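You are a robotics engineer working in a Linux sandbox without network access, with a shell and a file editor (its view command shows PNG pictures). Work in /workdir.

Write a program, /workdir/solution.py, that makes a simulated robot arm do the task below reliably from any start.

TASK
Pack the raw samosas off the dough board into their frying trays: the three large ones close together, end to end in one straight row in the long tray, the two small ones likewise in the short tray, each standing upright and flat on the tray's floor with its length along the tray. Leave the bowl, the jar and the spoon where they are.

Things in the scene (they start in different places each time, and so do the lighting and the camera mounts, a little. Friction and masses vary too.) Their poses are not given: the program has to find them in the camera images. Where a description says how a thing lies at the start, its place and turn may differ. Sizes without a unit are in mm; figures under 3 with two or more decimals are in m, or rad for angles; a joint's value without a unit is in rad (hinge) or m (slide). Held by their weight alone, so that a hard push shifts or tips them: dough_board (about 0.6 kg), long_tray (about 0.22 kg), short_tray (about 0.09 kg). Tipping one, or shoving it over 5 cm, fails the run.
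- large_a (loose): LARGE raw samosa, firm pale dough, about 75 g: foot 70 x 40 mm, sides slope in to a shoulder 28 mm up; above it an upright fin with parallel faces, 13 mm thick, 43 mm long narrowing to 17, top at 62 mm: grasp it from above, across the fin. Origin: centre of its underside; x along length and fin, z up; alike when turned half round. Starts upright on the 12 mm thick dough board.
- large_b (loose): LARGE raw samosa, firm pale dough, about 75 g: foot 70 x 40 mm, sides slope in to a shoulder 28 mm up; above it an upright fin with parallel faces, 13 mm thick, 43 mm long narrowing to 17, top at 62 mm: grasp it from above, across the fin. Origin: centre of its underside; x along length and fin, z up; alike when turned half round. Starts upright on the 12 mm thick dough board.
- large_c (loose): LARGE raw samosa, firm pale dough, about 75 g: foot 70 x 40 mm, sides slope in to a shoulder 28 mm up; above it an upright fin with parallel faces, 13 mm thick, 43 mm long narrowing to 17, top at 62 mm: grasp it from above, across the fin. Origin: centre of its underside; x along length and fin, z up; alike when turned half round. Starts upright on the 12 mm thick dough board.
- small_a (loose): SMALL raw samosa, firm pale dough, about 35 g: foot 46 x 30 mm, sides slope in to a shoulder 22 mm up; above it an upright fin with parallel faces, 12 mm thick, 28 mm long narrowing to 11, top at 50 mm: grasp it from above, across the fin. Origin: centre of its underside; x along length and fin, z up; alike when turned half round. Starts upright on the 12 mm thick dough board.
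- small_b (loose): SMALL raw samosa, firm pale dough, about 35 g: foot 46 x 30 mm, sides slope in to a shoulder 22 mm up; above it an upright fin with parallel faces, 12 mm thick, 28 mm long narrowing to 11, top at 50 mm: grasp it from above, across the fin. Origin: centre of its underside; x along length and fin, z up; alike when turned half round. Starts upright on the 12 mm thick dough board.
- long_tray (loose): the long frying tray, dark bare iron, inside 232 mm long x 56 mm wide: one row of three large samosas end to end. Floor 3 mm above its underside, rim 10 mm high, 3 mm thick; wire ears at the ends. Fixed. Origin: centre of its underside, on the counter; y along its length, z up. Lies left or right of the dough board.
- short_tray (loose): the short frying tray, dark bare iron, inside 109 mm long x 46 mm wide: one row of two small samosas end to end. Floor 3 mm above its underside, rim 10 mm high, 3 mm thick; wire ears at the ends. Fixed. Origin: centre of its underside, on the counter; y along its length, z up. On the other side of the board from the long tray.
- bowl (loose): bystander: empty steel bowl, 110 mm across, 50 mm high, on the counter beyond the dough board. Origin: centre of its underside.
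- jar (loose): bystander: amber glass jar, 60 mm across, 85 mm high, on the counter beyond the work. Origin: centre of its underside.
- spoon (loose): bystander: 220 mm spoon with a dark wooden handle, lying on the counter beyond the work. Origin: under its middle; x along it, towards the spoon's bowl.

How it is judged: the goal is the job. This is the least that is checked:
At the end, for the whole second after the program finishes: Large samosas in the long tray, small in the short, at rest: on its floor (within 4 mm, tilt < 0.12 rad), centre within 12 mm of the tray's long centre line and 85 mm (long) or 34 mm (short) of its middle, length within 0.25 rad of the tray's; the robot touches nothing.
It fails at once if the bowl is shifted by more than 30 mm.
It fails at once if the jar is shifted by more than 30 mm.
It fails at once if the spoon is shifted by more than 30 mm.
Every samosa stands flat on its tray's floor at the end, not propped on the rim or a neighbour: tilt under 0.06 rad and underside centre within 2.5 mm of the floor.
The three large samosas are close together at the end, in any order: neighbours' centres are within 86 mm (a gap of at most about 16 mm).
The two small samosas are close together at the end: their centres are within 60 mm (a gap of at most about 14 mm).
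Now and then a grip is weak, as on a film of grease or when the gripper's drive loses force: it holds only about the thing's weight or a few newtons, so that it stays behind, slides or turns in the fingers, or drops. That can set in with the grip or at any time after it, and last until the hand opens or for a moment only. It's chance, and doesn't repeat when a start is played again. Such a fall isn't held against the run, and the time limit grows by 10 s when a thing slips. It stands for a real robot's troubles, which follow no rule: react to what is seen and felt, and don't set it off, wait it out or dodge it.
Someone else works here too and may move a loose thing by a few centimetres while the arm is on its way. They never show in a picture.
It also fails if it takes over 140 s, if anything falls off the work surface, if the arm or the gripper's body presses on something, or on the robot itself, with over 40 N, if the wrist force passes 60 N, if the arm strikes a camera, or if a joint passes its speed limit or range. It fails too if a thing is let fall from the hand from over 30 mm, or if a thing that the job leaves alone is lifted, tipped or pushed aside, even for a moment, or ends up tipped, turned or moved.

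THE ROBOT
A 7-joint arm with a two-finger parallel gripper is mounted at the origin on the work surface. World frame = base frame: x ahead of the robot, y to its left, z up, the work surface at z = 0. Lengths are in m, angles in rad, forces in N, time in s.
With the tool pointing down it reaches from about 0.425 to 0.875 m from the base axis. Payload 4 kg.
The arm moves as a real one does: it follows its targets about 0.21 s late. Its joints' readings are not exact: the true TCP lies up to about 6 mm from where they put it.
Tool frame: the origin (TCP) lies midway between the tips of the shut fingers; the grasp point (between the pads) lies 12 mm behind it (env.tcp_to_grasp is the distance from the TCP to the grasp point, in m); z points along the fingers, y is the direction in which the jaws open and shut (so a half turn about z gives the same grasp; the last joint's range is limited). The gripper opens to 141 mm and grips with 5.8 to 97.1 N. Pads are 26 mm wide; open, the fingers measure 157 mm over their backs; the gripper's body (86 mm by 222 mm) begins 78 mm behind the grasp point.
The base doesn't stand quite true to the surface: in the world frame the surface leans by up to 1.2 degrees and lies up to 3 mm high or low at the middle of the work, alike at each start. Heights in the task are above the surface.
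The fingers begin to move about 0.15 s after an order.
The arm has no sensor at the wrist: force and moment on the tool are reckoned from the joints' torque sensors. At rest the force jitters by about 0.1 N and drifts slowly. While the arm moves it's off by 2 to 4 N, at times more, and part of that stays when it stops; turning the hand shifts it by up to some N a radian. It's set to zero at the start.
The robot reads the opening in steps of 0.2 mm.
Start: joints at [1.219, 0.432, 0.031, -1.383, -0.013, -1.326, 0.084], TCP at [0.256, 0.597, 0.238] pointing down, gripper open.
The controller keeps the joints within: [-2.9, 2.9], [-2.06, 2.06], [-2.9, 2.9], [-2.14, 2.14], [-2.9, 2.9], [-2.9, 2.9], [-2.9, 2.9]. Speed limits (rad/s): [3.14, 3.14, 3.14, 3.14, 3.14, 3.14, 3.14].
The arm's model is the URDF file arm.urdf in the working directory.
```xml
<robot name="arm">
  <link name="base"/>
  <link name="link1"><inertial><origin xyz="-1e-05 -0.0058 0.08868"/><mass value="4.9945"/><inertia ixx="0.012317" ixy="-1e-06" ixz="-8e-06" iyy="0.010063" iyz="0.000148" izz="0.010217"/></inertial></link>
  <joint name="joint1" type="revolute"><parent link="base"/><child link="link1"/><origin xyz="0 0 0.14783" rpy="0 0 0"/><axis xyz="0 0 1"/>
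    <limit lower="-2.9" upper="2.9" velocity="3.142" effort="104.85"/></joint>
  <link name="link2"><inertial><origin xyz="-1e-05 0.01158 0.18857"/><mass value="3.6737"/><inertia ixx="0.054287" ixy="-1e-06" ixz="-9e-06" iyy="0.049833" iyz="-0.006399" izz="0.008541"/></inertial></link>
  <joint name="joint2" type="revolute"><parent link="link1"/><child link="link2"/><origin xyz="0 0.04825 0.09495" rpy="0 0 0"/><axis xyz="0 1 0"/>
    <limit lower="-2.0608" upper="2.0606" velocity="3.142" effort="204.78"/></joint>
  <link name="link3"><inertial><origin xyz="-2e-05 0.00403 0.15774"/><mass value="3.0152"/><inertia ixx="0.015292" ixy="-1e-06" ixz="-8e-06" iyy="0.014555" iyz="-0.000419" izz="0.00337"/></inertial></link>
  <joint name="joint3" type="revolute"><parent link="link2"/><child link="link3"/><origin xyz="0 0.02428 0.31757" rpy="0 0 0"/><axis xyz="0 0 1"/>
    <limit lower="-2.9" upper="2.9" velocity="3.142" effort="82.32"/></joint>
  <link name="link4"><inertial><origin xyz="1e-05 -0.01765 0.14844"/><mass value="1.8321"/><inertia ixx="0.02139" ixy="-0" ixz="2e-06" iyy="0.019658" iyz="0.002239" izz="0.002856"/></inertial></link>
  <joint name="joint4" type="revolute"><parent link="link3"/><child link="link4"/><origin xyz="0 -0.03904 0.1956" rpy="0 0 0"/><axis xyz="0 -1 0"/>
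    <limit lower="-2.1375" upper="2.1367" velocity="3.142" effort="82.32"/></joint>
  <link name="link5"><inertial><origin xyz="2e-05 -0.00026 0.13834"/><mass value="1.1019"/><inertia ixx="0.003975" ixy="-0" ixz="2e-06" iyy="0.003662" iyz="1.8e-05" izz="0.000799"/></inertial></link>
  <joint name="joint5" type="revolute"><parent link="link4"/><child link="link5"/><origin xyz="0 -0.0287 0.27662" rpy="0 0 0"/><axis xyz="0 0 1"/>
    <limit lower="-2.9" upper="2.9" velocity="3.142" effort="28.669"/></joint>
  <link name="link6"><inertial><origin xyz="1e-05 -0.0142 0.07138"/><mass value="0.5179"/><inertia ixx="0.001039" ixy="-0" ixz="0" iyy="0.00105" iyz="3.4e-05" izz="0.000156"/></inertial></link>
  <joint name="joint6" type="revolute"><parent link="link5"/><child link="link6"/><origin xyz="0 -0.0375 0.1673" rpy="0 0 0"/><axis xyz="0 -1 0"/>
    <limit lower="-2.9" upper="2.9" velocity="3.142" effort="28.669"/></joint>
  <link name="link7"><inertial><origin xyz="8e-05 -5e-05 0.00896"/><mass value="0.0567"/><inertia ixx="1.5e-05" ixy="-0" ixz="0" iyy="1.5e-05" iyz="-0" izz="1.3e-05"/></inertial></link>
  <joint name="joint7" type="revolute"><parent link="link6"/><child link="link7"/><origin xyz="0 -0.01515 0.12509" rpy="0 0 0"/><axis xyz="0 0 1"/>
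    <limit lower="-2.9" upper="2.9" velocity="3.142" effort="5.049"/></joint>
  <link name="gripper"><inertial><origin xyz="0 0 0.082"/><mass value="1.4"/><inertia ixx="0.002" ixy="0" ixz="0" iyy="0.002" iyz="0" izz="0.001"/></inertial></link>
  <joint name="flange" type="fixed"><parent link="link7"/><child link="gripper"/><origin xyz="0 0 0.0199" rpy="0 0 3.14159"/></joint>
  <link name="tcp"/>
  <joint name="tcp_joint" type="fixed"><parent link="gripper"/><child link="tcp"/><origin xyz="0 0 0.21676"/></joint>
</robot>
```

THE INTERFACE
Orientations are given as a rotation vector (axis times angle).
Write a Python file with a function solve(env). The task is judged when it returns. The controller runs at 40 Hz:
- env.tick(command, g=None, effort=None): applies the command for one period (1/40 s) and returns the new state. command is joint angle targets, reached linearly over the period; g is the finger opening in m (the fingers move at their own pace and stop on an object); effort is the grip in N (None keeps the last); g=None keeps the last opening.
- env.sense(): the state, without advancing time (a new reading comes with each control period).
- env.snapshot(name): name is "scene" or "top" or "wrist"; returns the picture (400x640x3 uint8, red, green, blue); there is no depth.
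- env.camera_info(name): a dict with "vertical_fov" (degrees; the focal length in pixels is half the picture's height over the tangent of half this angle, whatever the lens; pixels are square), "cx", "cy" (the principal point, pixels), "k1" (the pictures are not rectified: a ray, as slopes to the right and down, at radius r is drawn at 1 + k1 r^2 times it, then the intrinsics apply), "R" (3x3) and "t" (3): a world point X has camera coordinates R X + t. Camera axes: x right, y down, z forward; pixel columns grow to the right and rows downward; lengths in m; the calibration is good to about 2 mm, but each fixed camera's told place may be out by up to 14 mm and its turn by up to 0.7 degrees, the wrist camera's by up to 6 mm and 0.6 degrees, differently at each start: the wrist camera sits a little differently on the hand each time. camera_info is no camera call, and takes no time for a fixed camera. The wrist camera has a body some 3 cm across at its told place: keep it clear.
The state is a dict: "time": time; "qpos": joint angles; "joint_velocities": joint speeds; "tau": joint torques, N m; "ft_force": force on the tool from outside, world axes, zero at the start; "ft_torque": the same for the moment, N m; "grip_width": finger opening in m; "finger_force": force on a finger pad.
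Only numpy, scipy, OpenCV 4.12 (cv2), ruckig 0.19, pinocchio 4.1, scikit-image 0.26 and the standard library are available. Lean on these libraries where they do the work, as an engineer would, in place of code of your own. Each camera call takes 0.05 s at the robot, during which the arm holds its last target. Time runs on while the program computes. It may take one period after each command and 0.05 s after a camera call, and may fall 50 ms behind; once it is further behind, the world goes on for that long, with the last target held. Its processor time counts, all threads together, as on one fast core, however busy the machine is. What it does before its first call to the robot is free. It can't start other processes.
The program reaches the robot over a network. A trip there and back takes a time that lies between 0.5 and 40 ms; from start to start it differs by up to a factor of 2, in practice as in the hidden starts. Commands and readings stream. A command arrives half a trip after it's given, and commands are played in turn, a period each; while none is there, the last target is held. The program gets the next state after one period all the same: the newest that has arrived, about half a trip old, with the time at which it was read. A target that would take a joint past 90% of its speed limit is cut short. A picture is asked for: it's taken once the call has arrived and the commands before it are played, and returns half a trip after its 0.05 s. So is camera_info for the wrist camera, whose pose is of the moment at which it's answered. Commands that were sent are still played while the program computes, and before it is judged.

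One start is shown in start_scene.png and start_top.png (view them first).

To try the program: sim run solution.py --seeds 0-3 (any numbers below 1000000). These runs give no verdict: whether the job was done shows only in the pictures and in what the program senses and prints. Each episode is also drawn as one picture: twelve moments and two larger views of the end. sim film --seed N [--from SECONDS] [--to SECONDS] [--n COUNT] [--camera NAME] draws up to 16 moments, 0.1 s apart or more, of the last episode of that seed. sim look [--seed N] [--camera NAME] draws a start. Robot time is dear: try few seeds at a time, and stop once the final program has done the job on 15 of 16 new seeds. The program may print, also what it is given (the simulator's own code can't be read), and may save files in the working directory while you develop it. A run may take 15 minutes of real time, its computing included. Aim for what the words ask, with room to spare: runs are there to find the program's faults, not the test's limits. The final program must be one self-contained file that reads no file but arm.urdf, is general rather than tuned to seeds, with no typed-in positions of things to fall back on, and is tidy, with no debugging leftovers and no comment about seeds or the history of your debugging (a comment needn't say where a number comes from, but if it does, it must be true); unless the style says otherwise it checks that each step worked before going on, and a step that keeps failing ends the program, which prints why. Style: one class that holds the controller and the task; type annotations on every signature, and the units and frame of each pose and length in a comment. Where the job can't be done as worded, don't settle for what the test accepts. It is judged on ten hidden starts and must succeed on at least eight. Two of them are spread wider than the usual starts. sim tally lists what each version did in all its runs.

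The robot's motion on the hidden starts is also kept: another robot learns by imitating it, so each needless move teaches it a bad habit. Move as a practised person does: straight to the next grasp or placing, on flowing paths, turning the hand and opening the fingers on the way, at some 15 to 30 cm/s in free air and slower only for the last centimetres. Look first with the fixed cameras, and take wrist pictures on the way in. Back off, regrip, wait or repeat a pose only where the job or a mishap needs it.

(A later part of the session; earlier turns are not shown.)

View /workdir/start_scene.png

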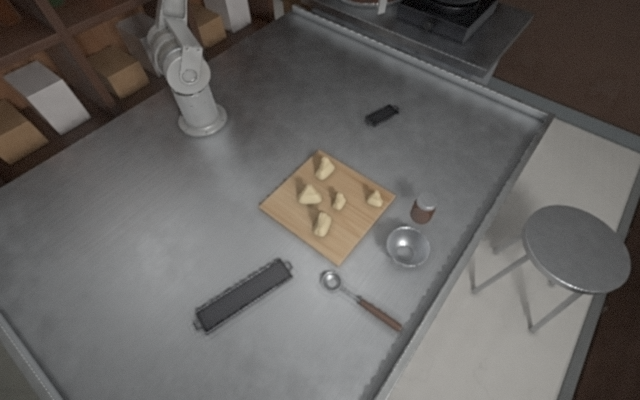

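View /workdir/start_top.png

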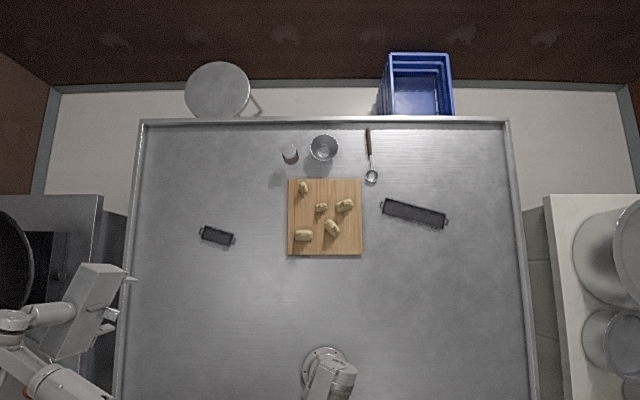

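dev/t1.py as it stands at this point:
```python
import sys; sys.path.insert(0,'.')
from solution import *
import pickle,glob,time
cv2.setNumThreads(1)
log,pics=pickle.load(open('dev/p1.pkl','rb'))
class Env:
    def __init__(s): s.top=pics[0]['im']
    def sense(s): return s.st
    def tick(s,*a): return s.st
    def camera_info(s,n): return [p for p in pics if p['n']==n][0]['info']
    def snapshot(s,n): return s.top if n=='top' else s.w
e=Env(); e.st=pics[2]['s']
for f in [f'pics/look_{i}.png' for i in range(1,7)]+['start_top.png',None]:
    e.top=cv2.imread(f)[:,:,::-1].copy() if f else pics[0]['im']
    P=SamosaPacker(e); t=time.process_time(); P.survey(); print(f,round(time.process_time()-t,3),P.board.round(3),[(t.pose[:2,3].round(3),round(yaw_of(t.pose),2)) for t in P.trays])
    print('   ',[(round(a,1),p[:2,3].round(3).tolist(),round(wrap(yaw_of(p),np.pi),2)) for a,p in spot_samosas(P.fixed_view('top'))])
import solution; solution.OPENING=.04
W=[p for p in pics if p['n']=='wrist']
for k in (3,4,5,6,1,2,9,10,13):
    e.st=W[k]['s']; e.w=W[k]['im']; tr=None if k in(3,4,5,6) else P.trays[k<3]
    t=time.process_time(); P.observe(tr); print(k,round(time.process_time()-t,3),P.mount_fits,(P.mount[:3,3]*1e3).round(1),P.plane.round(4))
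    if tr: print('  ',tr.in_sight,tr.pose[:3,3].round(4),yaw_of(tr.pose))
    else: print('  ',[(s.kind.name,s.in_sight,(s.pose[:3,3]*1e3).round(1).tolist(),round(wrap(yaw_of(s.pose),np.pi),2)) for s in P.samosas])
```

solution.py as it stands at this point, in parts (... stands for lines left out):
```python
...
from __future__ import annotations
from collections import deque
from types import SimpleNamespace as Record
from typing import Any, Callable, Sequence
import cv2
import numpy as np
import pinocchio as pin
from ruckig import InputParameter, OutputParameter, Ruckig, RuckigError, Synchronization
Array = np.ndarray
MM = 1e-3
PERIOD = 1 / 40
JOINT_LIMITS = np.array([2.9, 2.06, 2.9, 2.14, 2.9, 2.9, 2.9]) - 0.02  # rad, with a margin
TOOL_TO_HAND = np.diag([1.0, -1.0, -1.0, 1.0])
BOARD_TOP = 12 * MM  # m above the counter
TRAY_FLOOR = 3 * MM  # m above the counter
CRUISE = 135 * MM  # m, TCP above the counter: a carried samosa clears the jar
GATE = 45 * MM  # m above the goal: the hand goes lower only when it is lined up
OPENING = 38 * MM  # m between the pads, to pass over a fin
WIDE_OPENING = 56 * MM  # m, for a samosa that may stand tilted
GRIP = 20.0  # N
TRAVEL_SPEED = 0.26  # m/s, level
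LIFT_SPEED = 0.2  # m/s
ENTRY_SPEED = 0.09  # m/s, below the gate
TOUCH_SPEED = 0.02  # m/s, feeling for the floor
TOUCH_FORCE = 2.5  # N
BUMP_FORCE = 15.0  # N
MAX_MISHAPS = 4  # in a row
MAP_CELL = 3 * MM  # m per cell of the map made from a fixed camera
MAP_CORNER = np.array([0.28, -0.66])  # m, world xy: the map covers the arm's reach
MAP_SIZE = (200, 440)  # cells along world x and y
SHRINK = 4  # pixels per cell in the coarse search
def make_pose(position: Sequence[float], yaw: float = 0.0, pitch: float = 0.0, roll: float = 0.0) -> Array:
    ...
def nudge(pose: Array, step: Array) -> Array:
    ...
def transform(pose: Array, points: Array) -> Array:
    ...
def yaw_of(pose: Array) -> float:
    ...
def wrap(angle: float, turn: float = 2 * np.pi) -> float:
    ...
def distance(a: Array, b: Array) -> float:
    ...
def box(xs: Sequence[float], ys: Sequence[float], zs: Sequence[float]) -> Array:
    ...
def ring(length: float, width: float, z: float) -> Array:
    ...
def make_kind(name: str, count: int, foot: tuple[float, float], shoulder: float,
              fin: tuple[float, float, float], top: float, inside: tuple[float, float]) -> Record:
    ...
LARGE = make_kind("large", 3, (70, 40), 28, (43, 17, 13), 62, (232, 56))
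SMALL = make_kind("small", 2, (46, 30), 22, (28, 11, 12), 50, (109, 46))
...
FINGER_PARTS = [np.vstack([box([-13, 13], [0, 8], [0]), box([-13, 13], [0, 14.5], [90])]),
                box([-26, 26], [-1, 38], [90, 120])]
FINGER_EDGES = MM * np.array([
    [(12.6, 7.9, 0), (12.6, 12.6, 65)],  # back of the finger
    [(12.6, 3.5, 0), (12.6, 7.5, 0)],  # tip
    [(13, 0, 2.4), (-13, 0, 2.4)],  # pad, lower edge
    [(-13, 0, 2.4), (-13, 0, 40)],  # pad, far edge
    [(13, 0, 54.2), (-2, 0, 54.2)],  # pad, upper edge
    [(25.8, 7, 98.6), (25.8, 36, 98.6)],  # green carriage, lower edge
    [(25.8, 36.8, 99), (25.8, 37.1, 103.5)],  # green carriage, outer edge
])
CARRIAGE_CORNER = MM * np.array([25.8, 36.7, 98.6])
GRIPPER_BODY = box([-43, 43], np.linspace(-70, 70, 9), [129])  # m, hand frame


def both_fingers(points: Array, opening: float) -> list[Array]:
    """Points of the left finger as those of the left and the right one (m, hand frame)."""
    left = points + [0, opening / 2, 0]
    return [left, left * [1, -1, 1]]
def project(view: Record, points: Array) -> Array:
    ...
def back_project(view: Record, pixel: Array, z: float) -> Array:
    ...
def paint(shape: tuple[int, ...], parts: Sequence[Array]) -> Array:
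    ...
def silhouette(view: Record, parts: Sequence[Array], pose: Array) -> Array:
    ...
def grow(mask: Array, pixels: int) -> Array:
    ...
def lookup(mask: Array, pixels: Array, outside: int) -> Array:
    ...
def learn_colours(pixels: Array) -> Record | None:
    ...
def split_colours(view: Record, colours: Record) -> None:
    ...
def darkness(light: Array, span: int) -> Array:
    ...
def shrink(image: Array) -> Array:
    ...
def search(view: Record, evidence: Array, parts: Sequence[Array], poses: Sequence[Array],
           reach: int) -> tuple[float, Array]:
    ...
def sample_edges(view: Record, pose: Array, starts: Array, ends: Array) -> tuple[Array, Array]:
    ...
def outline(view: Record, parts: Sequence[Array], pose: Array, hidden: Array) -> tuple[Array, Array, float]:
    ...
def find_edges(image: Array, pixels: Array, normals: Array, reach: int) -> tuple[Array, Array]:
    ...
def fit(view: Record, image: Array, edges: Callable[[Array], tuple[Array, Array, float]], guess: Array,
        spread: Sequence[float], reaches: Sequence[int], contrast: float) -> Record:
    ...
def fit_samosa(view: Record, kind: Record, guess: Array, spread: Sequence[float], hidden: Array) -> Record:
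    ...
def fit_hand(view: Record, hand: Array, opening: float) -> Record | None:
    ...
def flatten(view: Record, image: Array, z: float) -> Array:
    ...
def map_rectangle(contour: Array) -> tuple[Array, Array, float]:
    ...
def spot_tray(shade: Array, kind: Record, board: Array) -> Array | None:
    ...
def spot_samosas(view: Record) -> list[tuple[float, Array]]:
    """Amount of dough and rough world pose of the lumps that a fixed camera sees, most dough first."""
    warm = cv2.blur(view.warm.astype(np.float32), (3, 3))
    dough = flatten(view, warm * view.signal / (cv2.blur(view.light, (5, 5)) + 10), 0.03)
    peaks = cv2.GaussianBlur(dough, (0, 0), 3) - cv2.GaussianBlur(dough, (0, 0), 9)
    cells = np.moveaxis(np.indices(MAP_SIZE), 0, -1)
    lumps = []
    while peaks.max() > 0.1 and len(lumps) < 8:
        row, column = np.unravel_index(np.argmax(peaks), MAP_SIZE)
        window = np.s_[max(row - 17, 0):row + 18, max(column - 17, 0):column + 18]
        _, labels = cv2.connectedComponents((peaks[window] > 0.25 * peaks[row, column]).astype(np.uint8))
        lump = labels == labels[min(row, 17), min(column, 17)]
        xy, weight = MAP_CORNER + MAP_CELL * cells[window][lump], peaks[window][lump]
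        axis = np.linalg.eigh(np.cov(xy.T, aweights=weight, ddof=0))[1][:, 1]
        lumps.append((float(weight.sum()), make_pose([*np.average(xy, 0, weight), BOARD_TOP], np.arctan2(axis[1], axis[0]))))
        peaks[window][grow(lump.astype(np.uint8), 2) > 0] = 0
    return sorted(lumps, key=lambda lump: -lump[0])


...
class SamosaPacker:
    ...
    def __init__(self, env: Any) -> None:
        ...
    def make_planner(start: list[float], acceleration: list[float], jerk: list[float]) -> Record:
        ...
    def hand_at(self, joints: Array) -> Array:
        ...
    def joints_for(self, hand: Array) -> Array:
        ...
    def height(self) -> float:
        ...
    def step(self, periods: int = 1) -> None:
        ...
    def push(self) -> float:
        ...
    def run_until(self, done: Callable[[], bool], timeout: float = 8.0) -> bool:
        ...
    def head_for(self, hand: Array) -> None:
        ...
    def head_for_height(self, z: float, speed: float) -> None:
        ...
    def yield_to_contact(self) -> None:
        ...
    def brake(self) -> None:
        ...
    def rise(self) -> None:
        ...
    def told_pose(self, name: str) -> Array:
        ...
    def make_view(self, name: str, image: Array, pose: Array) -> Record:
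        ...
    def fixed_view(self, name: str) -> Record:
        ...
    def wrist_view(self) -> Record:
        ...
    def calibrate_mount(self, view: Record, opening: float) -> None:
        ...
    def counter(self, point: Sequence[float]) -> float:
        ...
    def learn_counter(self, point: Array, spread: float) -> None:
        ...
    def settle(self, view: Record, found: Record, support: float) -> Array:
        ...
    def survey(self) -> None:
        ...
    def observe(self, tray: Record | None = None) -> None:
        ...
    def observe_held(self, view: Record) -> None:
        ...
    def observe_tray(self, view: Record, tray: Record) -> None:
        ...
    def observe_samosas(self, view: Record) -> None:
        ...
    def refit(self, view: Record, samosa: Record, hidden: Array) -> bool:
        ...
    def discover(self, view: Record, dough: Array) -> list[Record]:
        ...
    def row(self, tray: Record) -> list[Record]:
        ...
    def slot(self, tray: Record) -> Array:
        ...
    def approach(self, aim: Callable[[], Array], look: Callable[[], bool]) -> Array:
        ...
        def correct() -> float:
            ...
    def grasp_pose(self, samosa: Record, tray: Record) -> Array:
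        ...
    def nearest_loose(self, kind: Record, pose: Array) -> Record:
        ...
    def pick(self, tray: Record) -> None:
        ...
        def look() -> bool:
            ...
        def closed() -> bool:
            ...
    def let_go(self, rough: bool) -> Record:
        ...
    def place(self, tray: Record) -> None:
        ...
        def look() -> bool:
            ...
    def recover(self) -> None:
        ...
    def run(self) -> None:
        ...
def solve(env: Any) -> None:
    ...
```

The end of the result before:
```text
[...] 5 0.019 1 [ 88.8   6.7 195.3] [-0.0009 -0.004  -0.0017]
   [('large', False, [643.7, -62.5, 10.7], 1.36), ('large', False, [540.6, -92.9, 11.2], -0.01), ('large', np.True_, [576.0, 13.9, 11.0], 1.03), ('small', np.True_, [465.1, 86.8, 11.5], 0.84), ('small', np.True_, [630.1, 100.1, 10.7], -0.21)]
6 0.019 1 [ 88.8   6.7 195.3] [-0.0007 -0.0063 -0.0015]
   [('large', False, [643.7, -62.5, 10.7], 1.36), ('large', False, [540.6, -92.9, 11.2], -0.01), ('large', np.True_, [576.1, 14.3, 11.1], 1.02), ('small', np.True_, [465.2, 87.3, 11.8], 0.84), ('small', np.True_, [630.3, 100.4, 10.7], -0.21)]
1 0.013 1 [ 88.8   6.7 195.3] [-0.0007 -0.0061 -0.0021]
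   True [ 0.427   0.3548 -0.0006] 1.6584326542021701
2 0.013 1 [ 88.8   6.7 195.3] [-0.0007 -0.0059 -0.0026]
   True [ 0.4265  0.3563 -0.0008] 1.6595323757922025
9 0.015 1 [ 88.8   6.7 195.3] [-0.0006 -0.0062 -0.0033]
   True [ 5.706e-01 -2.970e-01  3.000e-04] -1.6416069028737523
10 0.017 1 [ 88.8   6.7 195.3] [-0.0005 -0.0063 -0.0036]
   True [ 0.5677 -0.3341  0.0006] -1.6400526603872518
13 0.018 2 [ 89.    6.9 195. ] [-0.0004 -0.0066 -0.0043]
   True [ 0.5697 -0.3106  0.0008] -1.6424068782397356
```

```bash
cd /workdir; cat >> dev/t1.py <<'E'
tiles=[]
for k in (1,2,9,10,13,12):
    e.st=W[k]['s']; e.w=W[k]['im']; tr=P.trays[k<3]; P.observe(tr); v=P.wrist_view(); im=v.image[:,:,::-1].copy()
    pt,n,_=outline(v,tr.kind.tray_parts,tr.pose,v.hidden*0)
    for a in project(v,transform(tr.pose,pt)): cv2.circle(im,tuple(a.round().astype(int)),0,(0,0,255))
    cv2.drawContours(im,cv2.findContours(v.hidden,0,2)[0],-1,(0,255,0))
    sh=darkness(shrink(v.light),41); ev=np.clip((0.62 - sh) * 10, -1, 1)*(1-shrink(v.hidden|grow(v.warm,2)))
    tiles.append(np.hstack([im,cv2.cvtColor(cv2.resize((ev*127+128).astype(np.uint8),(320,400),interpolation=0),8)]))
cv2.imwrite('dev/m.png',np.vstack([np.hstack(tiles[k:k+2]) for k in (0,2,4)]))
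E
python3 dev/t1.py >/dev/null
```

View /workdir/dev/m.png

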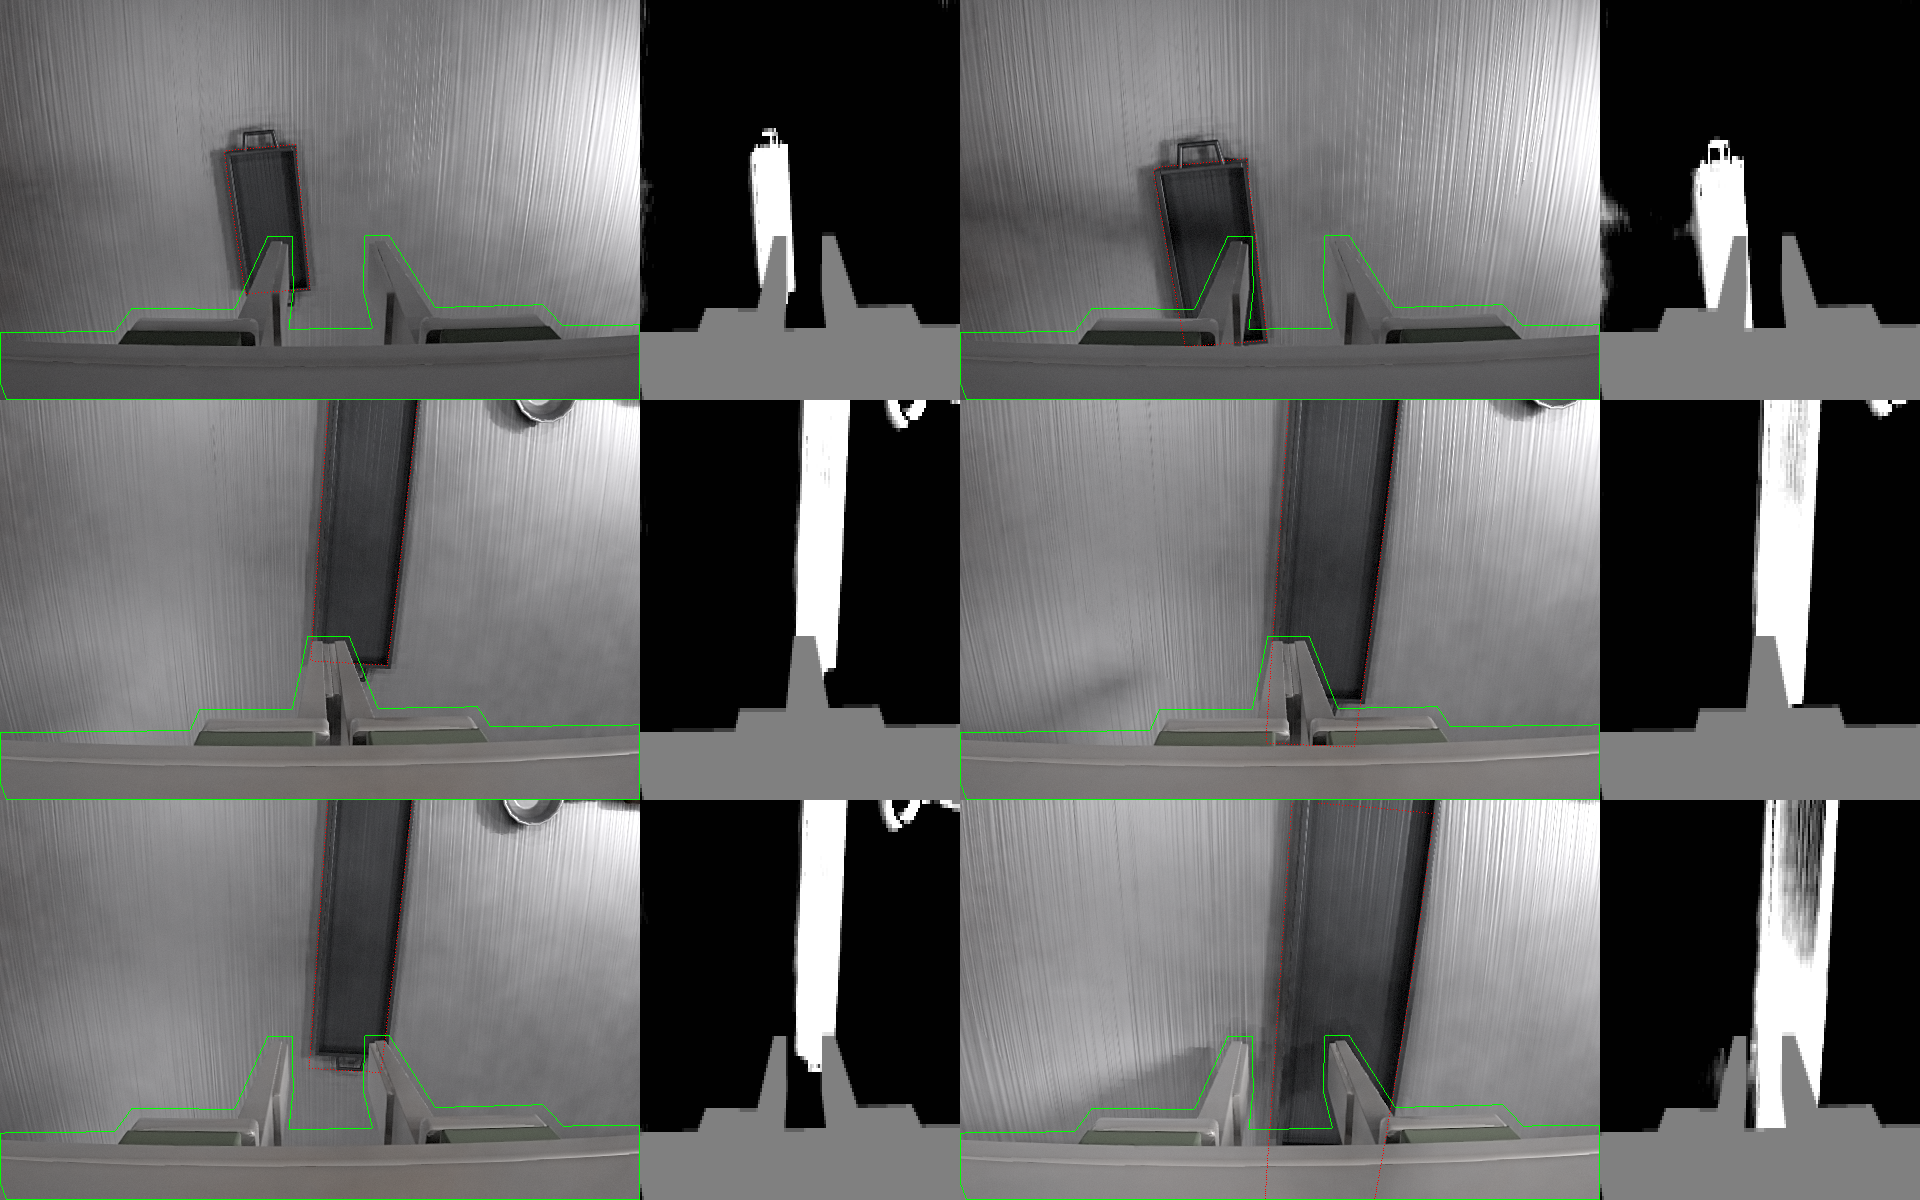

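```bash
cd /workdir; python3 - <<'E'
s=open('solution.py').read()
s=s.replace('''    dough = flatten(view, warm * view.signal / (cv2.blur(view.light, (5, 5)) + 10), 0.03)
    peaks = cv2.GaussianBlur(dough, (0, 0), 3) - cv2.GaussianBlur(dough, (0, 0), 9)
''','''    dough = flatten(view, warm * np.maximum(view.signal / (cv2.blur(view.light, (5, 5)) + 10), -0.2), 0.03)
    peaks = (cv2.GaussianBlur(dough, (0, 0), 3) - cv2.GaussianBlur(dough, (0, 0), 9)) * flatten(view, warm, 0.03)
''').replace("np.linspace(-70, 70, 9), [129])","np.linspace(-70, 70, 9), [132])")
open('solution.py','w').write(s)
E
cat > dev/rec.py <<'E'
import pickle,time,os,zlib
class Rec:
    def __init__(s,env): s.env=env; s.ev=[]; s.tcp_to_grasp=env.tcp_to_grasp
    def sense(s): r=s.env.sense(); s.ev.append(('sense',r)); return r
    def tick(s,q,g=None,e=None): r=s.env.tick(q,g,e); s.ev.append(('tick',r,np.array(q),g)); return r
    def snapshot(s,n): r=s.env.snapshot(n); s.ev.append(('snap',r,n)); return r
    def camera_info(s,n): r=s.env.camera_info(n); s.ev.append(('info',r,n)); return r
    def save(s,tag):
        i=[e for e in s.ev if e[0]=='info'][0][1]; k='%08x'%zlib.crc32(np.round(i['t'],5).tobytes()); f=f'dev/{tag}_{k}.pkl'
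        pickle.dump(s.ev,open(f,'wb')); print('log',f)
E
cat > probe2.py <<'E'
exec(open('solution.py').read()); exec(open('dev/rec.py').read())
def solve(env):
    cv2.setNumThreads(1); e=Rec(env); P=SamosaPacker(e); P.survey()
    def go(pose,z,shots=()):
        P.head_for(pose); P.head_for_height(z,.12); P.step()
        for t in shots: P.run_until(lambda:P.level.eta<t); P.wrist_view()
        P.run_until(lambda:P.level.eta==0 and P.upright.eta==0); P.run_until(lambda:False,.5); P.wrist_view()
    a,b=sorted(P.trays,key=lambda t:-t.pose[1,3])
    go(a.pose,.13); go(P.slot(a),.08)
    go(make_pose([P.board[0],P.board[1]-.02,0],0),.17,(1.,.6,.25))
    go(b.pose,.13,(1.5,1.)); go(P.slot(b),.08)
    e.save('p2')
E
sim run probe2.py --seeds 4-7
```

```text
seed 4: ran (11.83 s)
  peaks (forces smoothed over 0.04 s; joint_speed as a share of its limit): {'wrist_N': 2.26, 'joint_speed': 0.36}
  printed:
    log dev/p2_15acb3e1.pkl
seed 5: ran (11.9 s)
  peaks (forces smoothed over 0.04 s; joint_speed as a share of its limit): {'wrist_N': 2.31, 'joint_speed': 0.25}
  printed:
    log dev/p2_8ebf55e7.pkl
seed 6: ran (11.71 s)
  peaks (forces smoothed over 0.04 s; joint_speed as a share of its limit): {'wrist_N': 2.29, 'joint_speed': 0.4}
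  printed:
    log dev/p2_2e97e816.pkl
seed 7: ran (11.89 s)
  peaks (forces smoothed over 0.04 s; joint_speed as a share of its limit): {'wrist_N': 2.38, 'joint_speed': 0.4}
  printed:
    log dev/p2_f35a5fa2.pkl
seed 4 drawn, picture: /workdir/pics/film_7_4.png
seed 5 drawn, picture: /workdir/pics/film_7_5.png
seed 6 drawn, picture: /workdir/pics/film_7_6.png
seed 7 drawn, picture: /workdir/pics/film_7_7.png
4 run
```

```bash
cd /workdir; cat > dev/lib.py <<'E'
import sys; sys.path.insert(0,'.')
from solution import *
import solution, pickle,glob,time
cv2.setNumThreads(1)
np.set_printoptions(suppress=True,linewidth=200)
class Fake:
    def __init__(s,f):
        s.ev=pickle.load(open(f,'rb')); s.st=s.ev[0][1]; s.shots=[]; s.fixed={}
        for i,e in enumerate(s.ev):
            if e[0]=='snap' and e[2]=='wrist': s.shots.append((s.ev[i-1][1],e[1],s.ev[i+1][1]))
            elif e[0]=='snap': s.fixed.setdefault(e[2],e[1])
    def load(s,k): s.st,s.im,s.after=s.shots[k]
    def sense(s): return s.st
    def tick(s,*a): return s.st
    def camera_info(s,n): return [e[1] for e in s.ev if e[0]=='info' and e[2]==n][0]
    def snapshot(s,n):
        if n!='wrist': return s.fixed[n]
        s.st=s.after; return s.im
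def tile(ims,n,f='dev/m.png'):
    ims=list(ims)
    while len(ims)%n: ims.append(ims[0]*0)
    cv2.imwrite(f,np.vstack([np.hstack(ims[i:i+n]) for i in range(0,len(ims),n)]))
E
cat > dev/t2.py <<'E'
from lib import *
T=[]
for f in sorted(glob.glob('dev/p2_*')):
    e=Fake(f); P=SamosaPacker(e); P.survey(); print(f)
    for k in range(len(e.shots)):
        e.load(k); v=P.wrist_view(); P.mount_fits=3; e.load(k)
        h=fit_hand(v,v.hand,e.st['grip_width'])
        if h: M=np.linalg.inv(h.pose)@v.pose; print(k,round(e.after['time']-e.st['time'],3),round(h.agree,2),(M[:3,3]*1e3).round(1),np.degrees(pin.log3(np.linalg.inv(np.linalg.inv(P.hand_at(e.ev[0][1]['qpos']))@P.told_pose('wrist'))[:3,:3]@M[:3,:3])).round(2), (pin.SE3(np.linalg.inv(v.hand)@h.pose).translation*1e3).round(1))
        else: print(k,None)
        if k in (0,1,8,9): T.append(cv2.resize(v.image[30:330,200:440,::-1],None,fx=2,fy=2,interpolation=cv2.INTER_CUBIC))
tile(T,4)
E
python3 dev/t2.py
```

View /workdir/dev/m.png

```text
dev/p2_15acb3e1.pkl
0 None
1 None
2 0.067 0.98 [ 84.6   4.2 202.3] [-0.38 -0.06  0.29] [-0.3 -0.2 -5.3]
3 0.067 0.96 [ 84.8   4.6 201.4] [-0.61  0.07  0.25] [ 0.3 -0.  -4.8]
4 0.067 0.96 [ 84.6   4.6 201.6] [-0.5   0.07  0.27] [ 0.1 -0.1 -4.8]
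5 0.067 0.9 [ 84.5   4.5 201.3] [-0.49  0.02  0.3 ] [ 0.2 -0.1 -4.6]
6 0.067 0.9 [ 84.4   4.4 201.3] [-0.47  0.02  0.3 ] [ 0.3 -0.1 -4.5]
7 0.067 0.93 [ 84.6   4.2 201.4] [-0.52 -0.04  0.33] [ 0.2 -0.1 -4.7]
8 None
9 None
dev/p2_2e97e816.pkl
0 0.067 0.95 [ 86.4   6.  192.9] [-0.72 -0.04  0.21] [ 0.1 -0.  -0.3]
1 0.067 0.98 [ 86.5   6.2 193.2] [-0.7  -0.01  0.2 ] [-0.  -0.  -0.6]
2 0.067 0.98 [ 86.4   6.2 192.8] [-0.72  0.01  0.19] [ 0.1  0.  -0.2]
3 0.067 0.94 [ 86.    6.  192.7] [-0.57 -0.01  0.25] [0.1 0.  0.2]
4 0.067 0.97 [ 86.3   6.2 192.7] [-0.66  0.04  0.24] [ 0.1  0.1 -0.1]
5 0.067 0.92 [ 86.1   5.8 192.8] [-0.59 -0.08  0.28] [0. 0. 0.]
6 0.067 0.94 [ 86.1   6.3 192.8] [-0.59  0.09  0.23] [ 0.   0.2 -0. ]
7 0.067 0.95 [ 86.5   6.2 193.1] [-0.67  0.04  0.25] [-0.1  0.  -0.5]
8 None
9 None
dev/p2_8ebf55e7.pkl
0 None
1 None
2 None
3 0.067 0.93 [ 82.    5.9 199.6] [-0.65 -0.02 -0.19] [ 3.2 -1.5 -3.1]
4 0.067 0.96 [ 81.8   6.1 199.3] [-0.63  0.04 -0.26] [ 3.3 -1.5 -2.7]
5 0.067 0.95 [ 81.8   5.9 199.3] [-0.6  -0.05 -0.27] [ 3.2 -1.6 -2.7]
6 0.067 0.96 [ 81.8   6.  199.3] [-0.6  -0.01 -0.28] [ 3.2 -1.6 -2.6]
7 0.058 0.95 [ 81.9   6.  199.3] [-0.63 -0.05 -0.3 ] [ 3.2 -1.7 -2.7]
8 0.067 0.98 [ 82.    6.1 199.7] [-0.66  0.01 -0.19] [ 3.2 -1.6 -3.1]
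9 0.058 0.95 [ 81.5   6.2 198.9] [-0.62  0.05 -0.19] [ 3.6 -1.5 -2.3]
dev/p2_f35a5fa2.pkl
0 0.067 0.99 [ 85.8   1.8 196.4] [-0.33 -0.27  0.34] [ 0.1 -0.  -0.1]
1 0.067 0.99 [ 85.8   1.7 196.4] [-0.36 -0.31  0.35] [ 0.1 -0.1 -0.1]
2 0.058 0.97 [ 86.    1.9 196.3] [-0.42 -0.3   0.3 ] [ 0.2 -0.2 -0.1]
3 0.067 0.97 [ 85.6   2.  195.8] [-0.39 -0.26  0.29] [ 0.4 -0.1  0.5]
4 0.067 0.96 [ 85.5   1.7 195.6] [-0.38 -0.29  0.32] [ 0.5 -0.   0.6]
5 0.067 0.95 [ 85.6   1.8 195.6] [-0.41 -0.27  0.3 ] [0.5 0.  0.6]
6 0.067 0.94 [ 85.5   1.9 195.6] [-0.38 -0.26  0.3 ] [ 0.5 -0.   0.7]
7 0.067 0.98 [ 85.8   2.1 195.8] [-0.46 -0.21  0.29] [ 0.4 -0.   0.3]
8 0.067 0.99 [ 85.8   1.8 196.3] [-0.37 -0.29  0.34] [ 0.1 -0.1 -0. ]
9 0.067 0.98 [ 85.8   2.1 196.3] [-0.36 -0.21  0.32] [ 0.1 -0.  -0. ]
```

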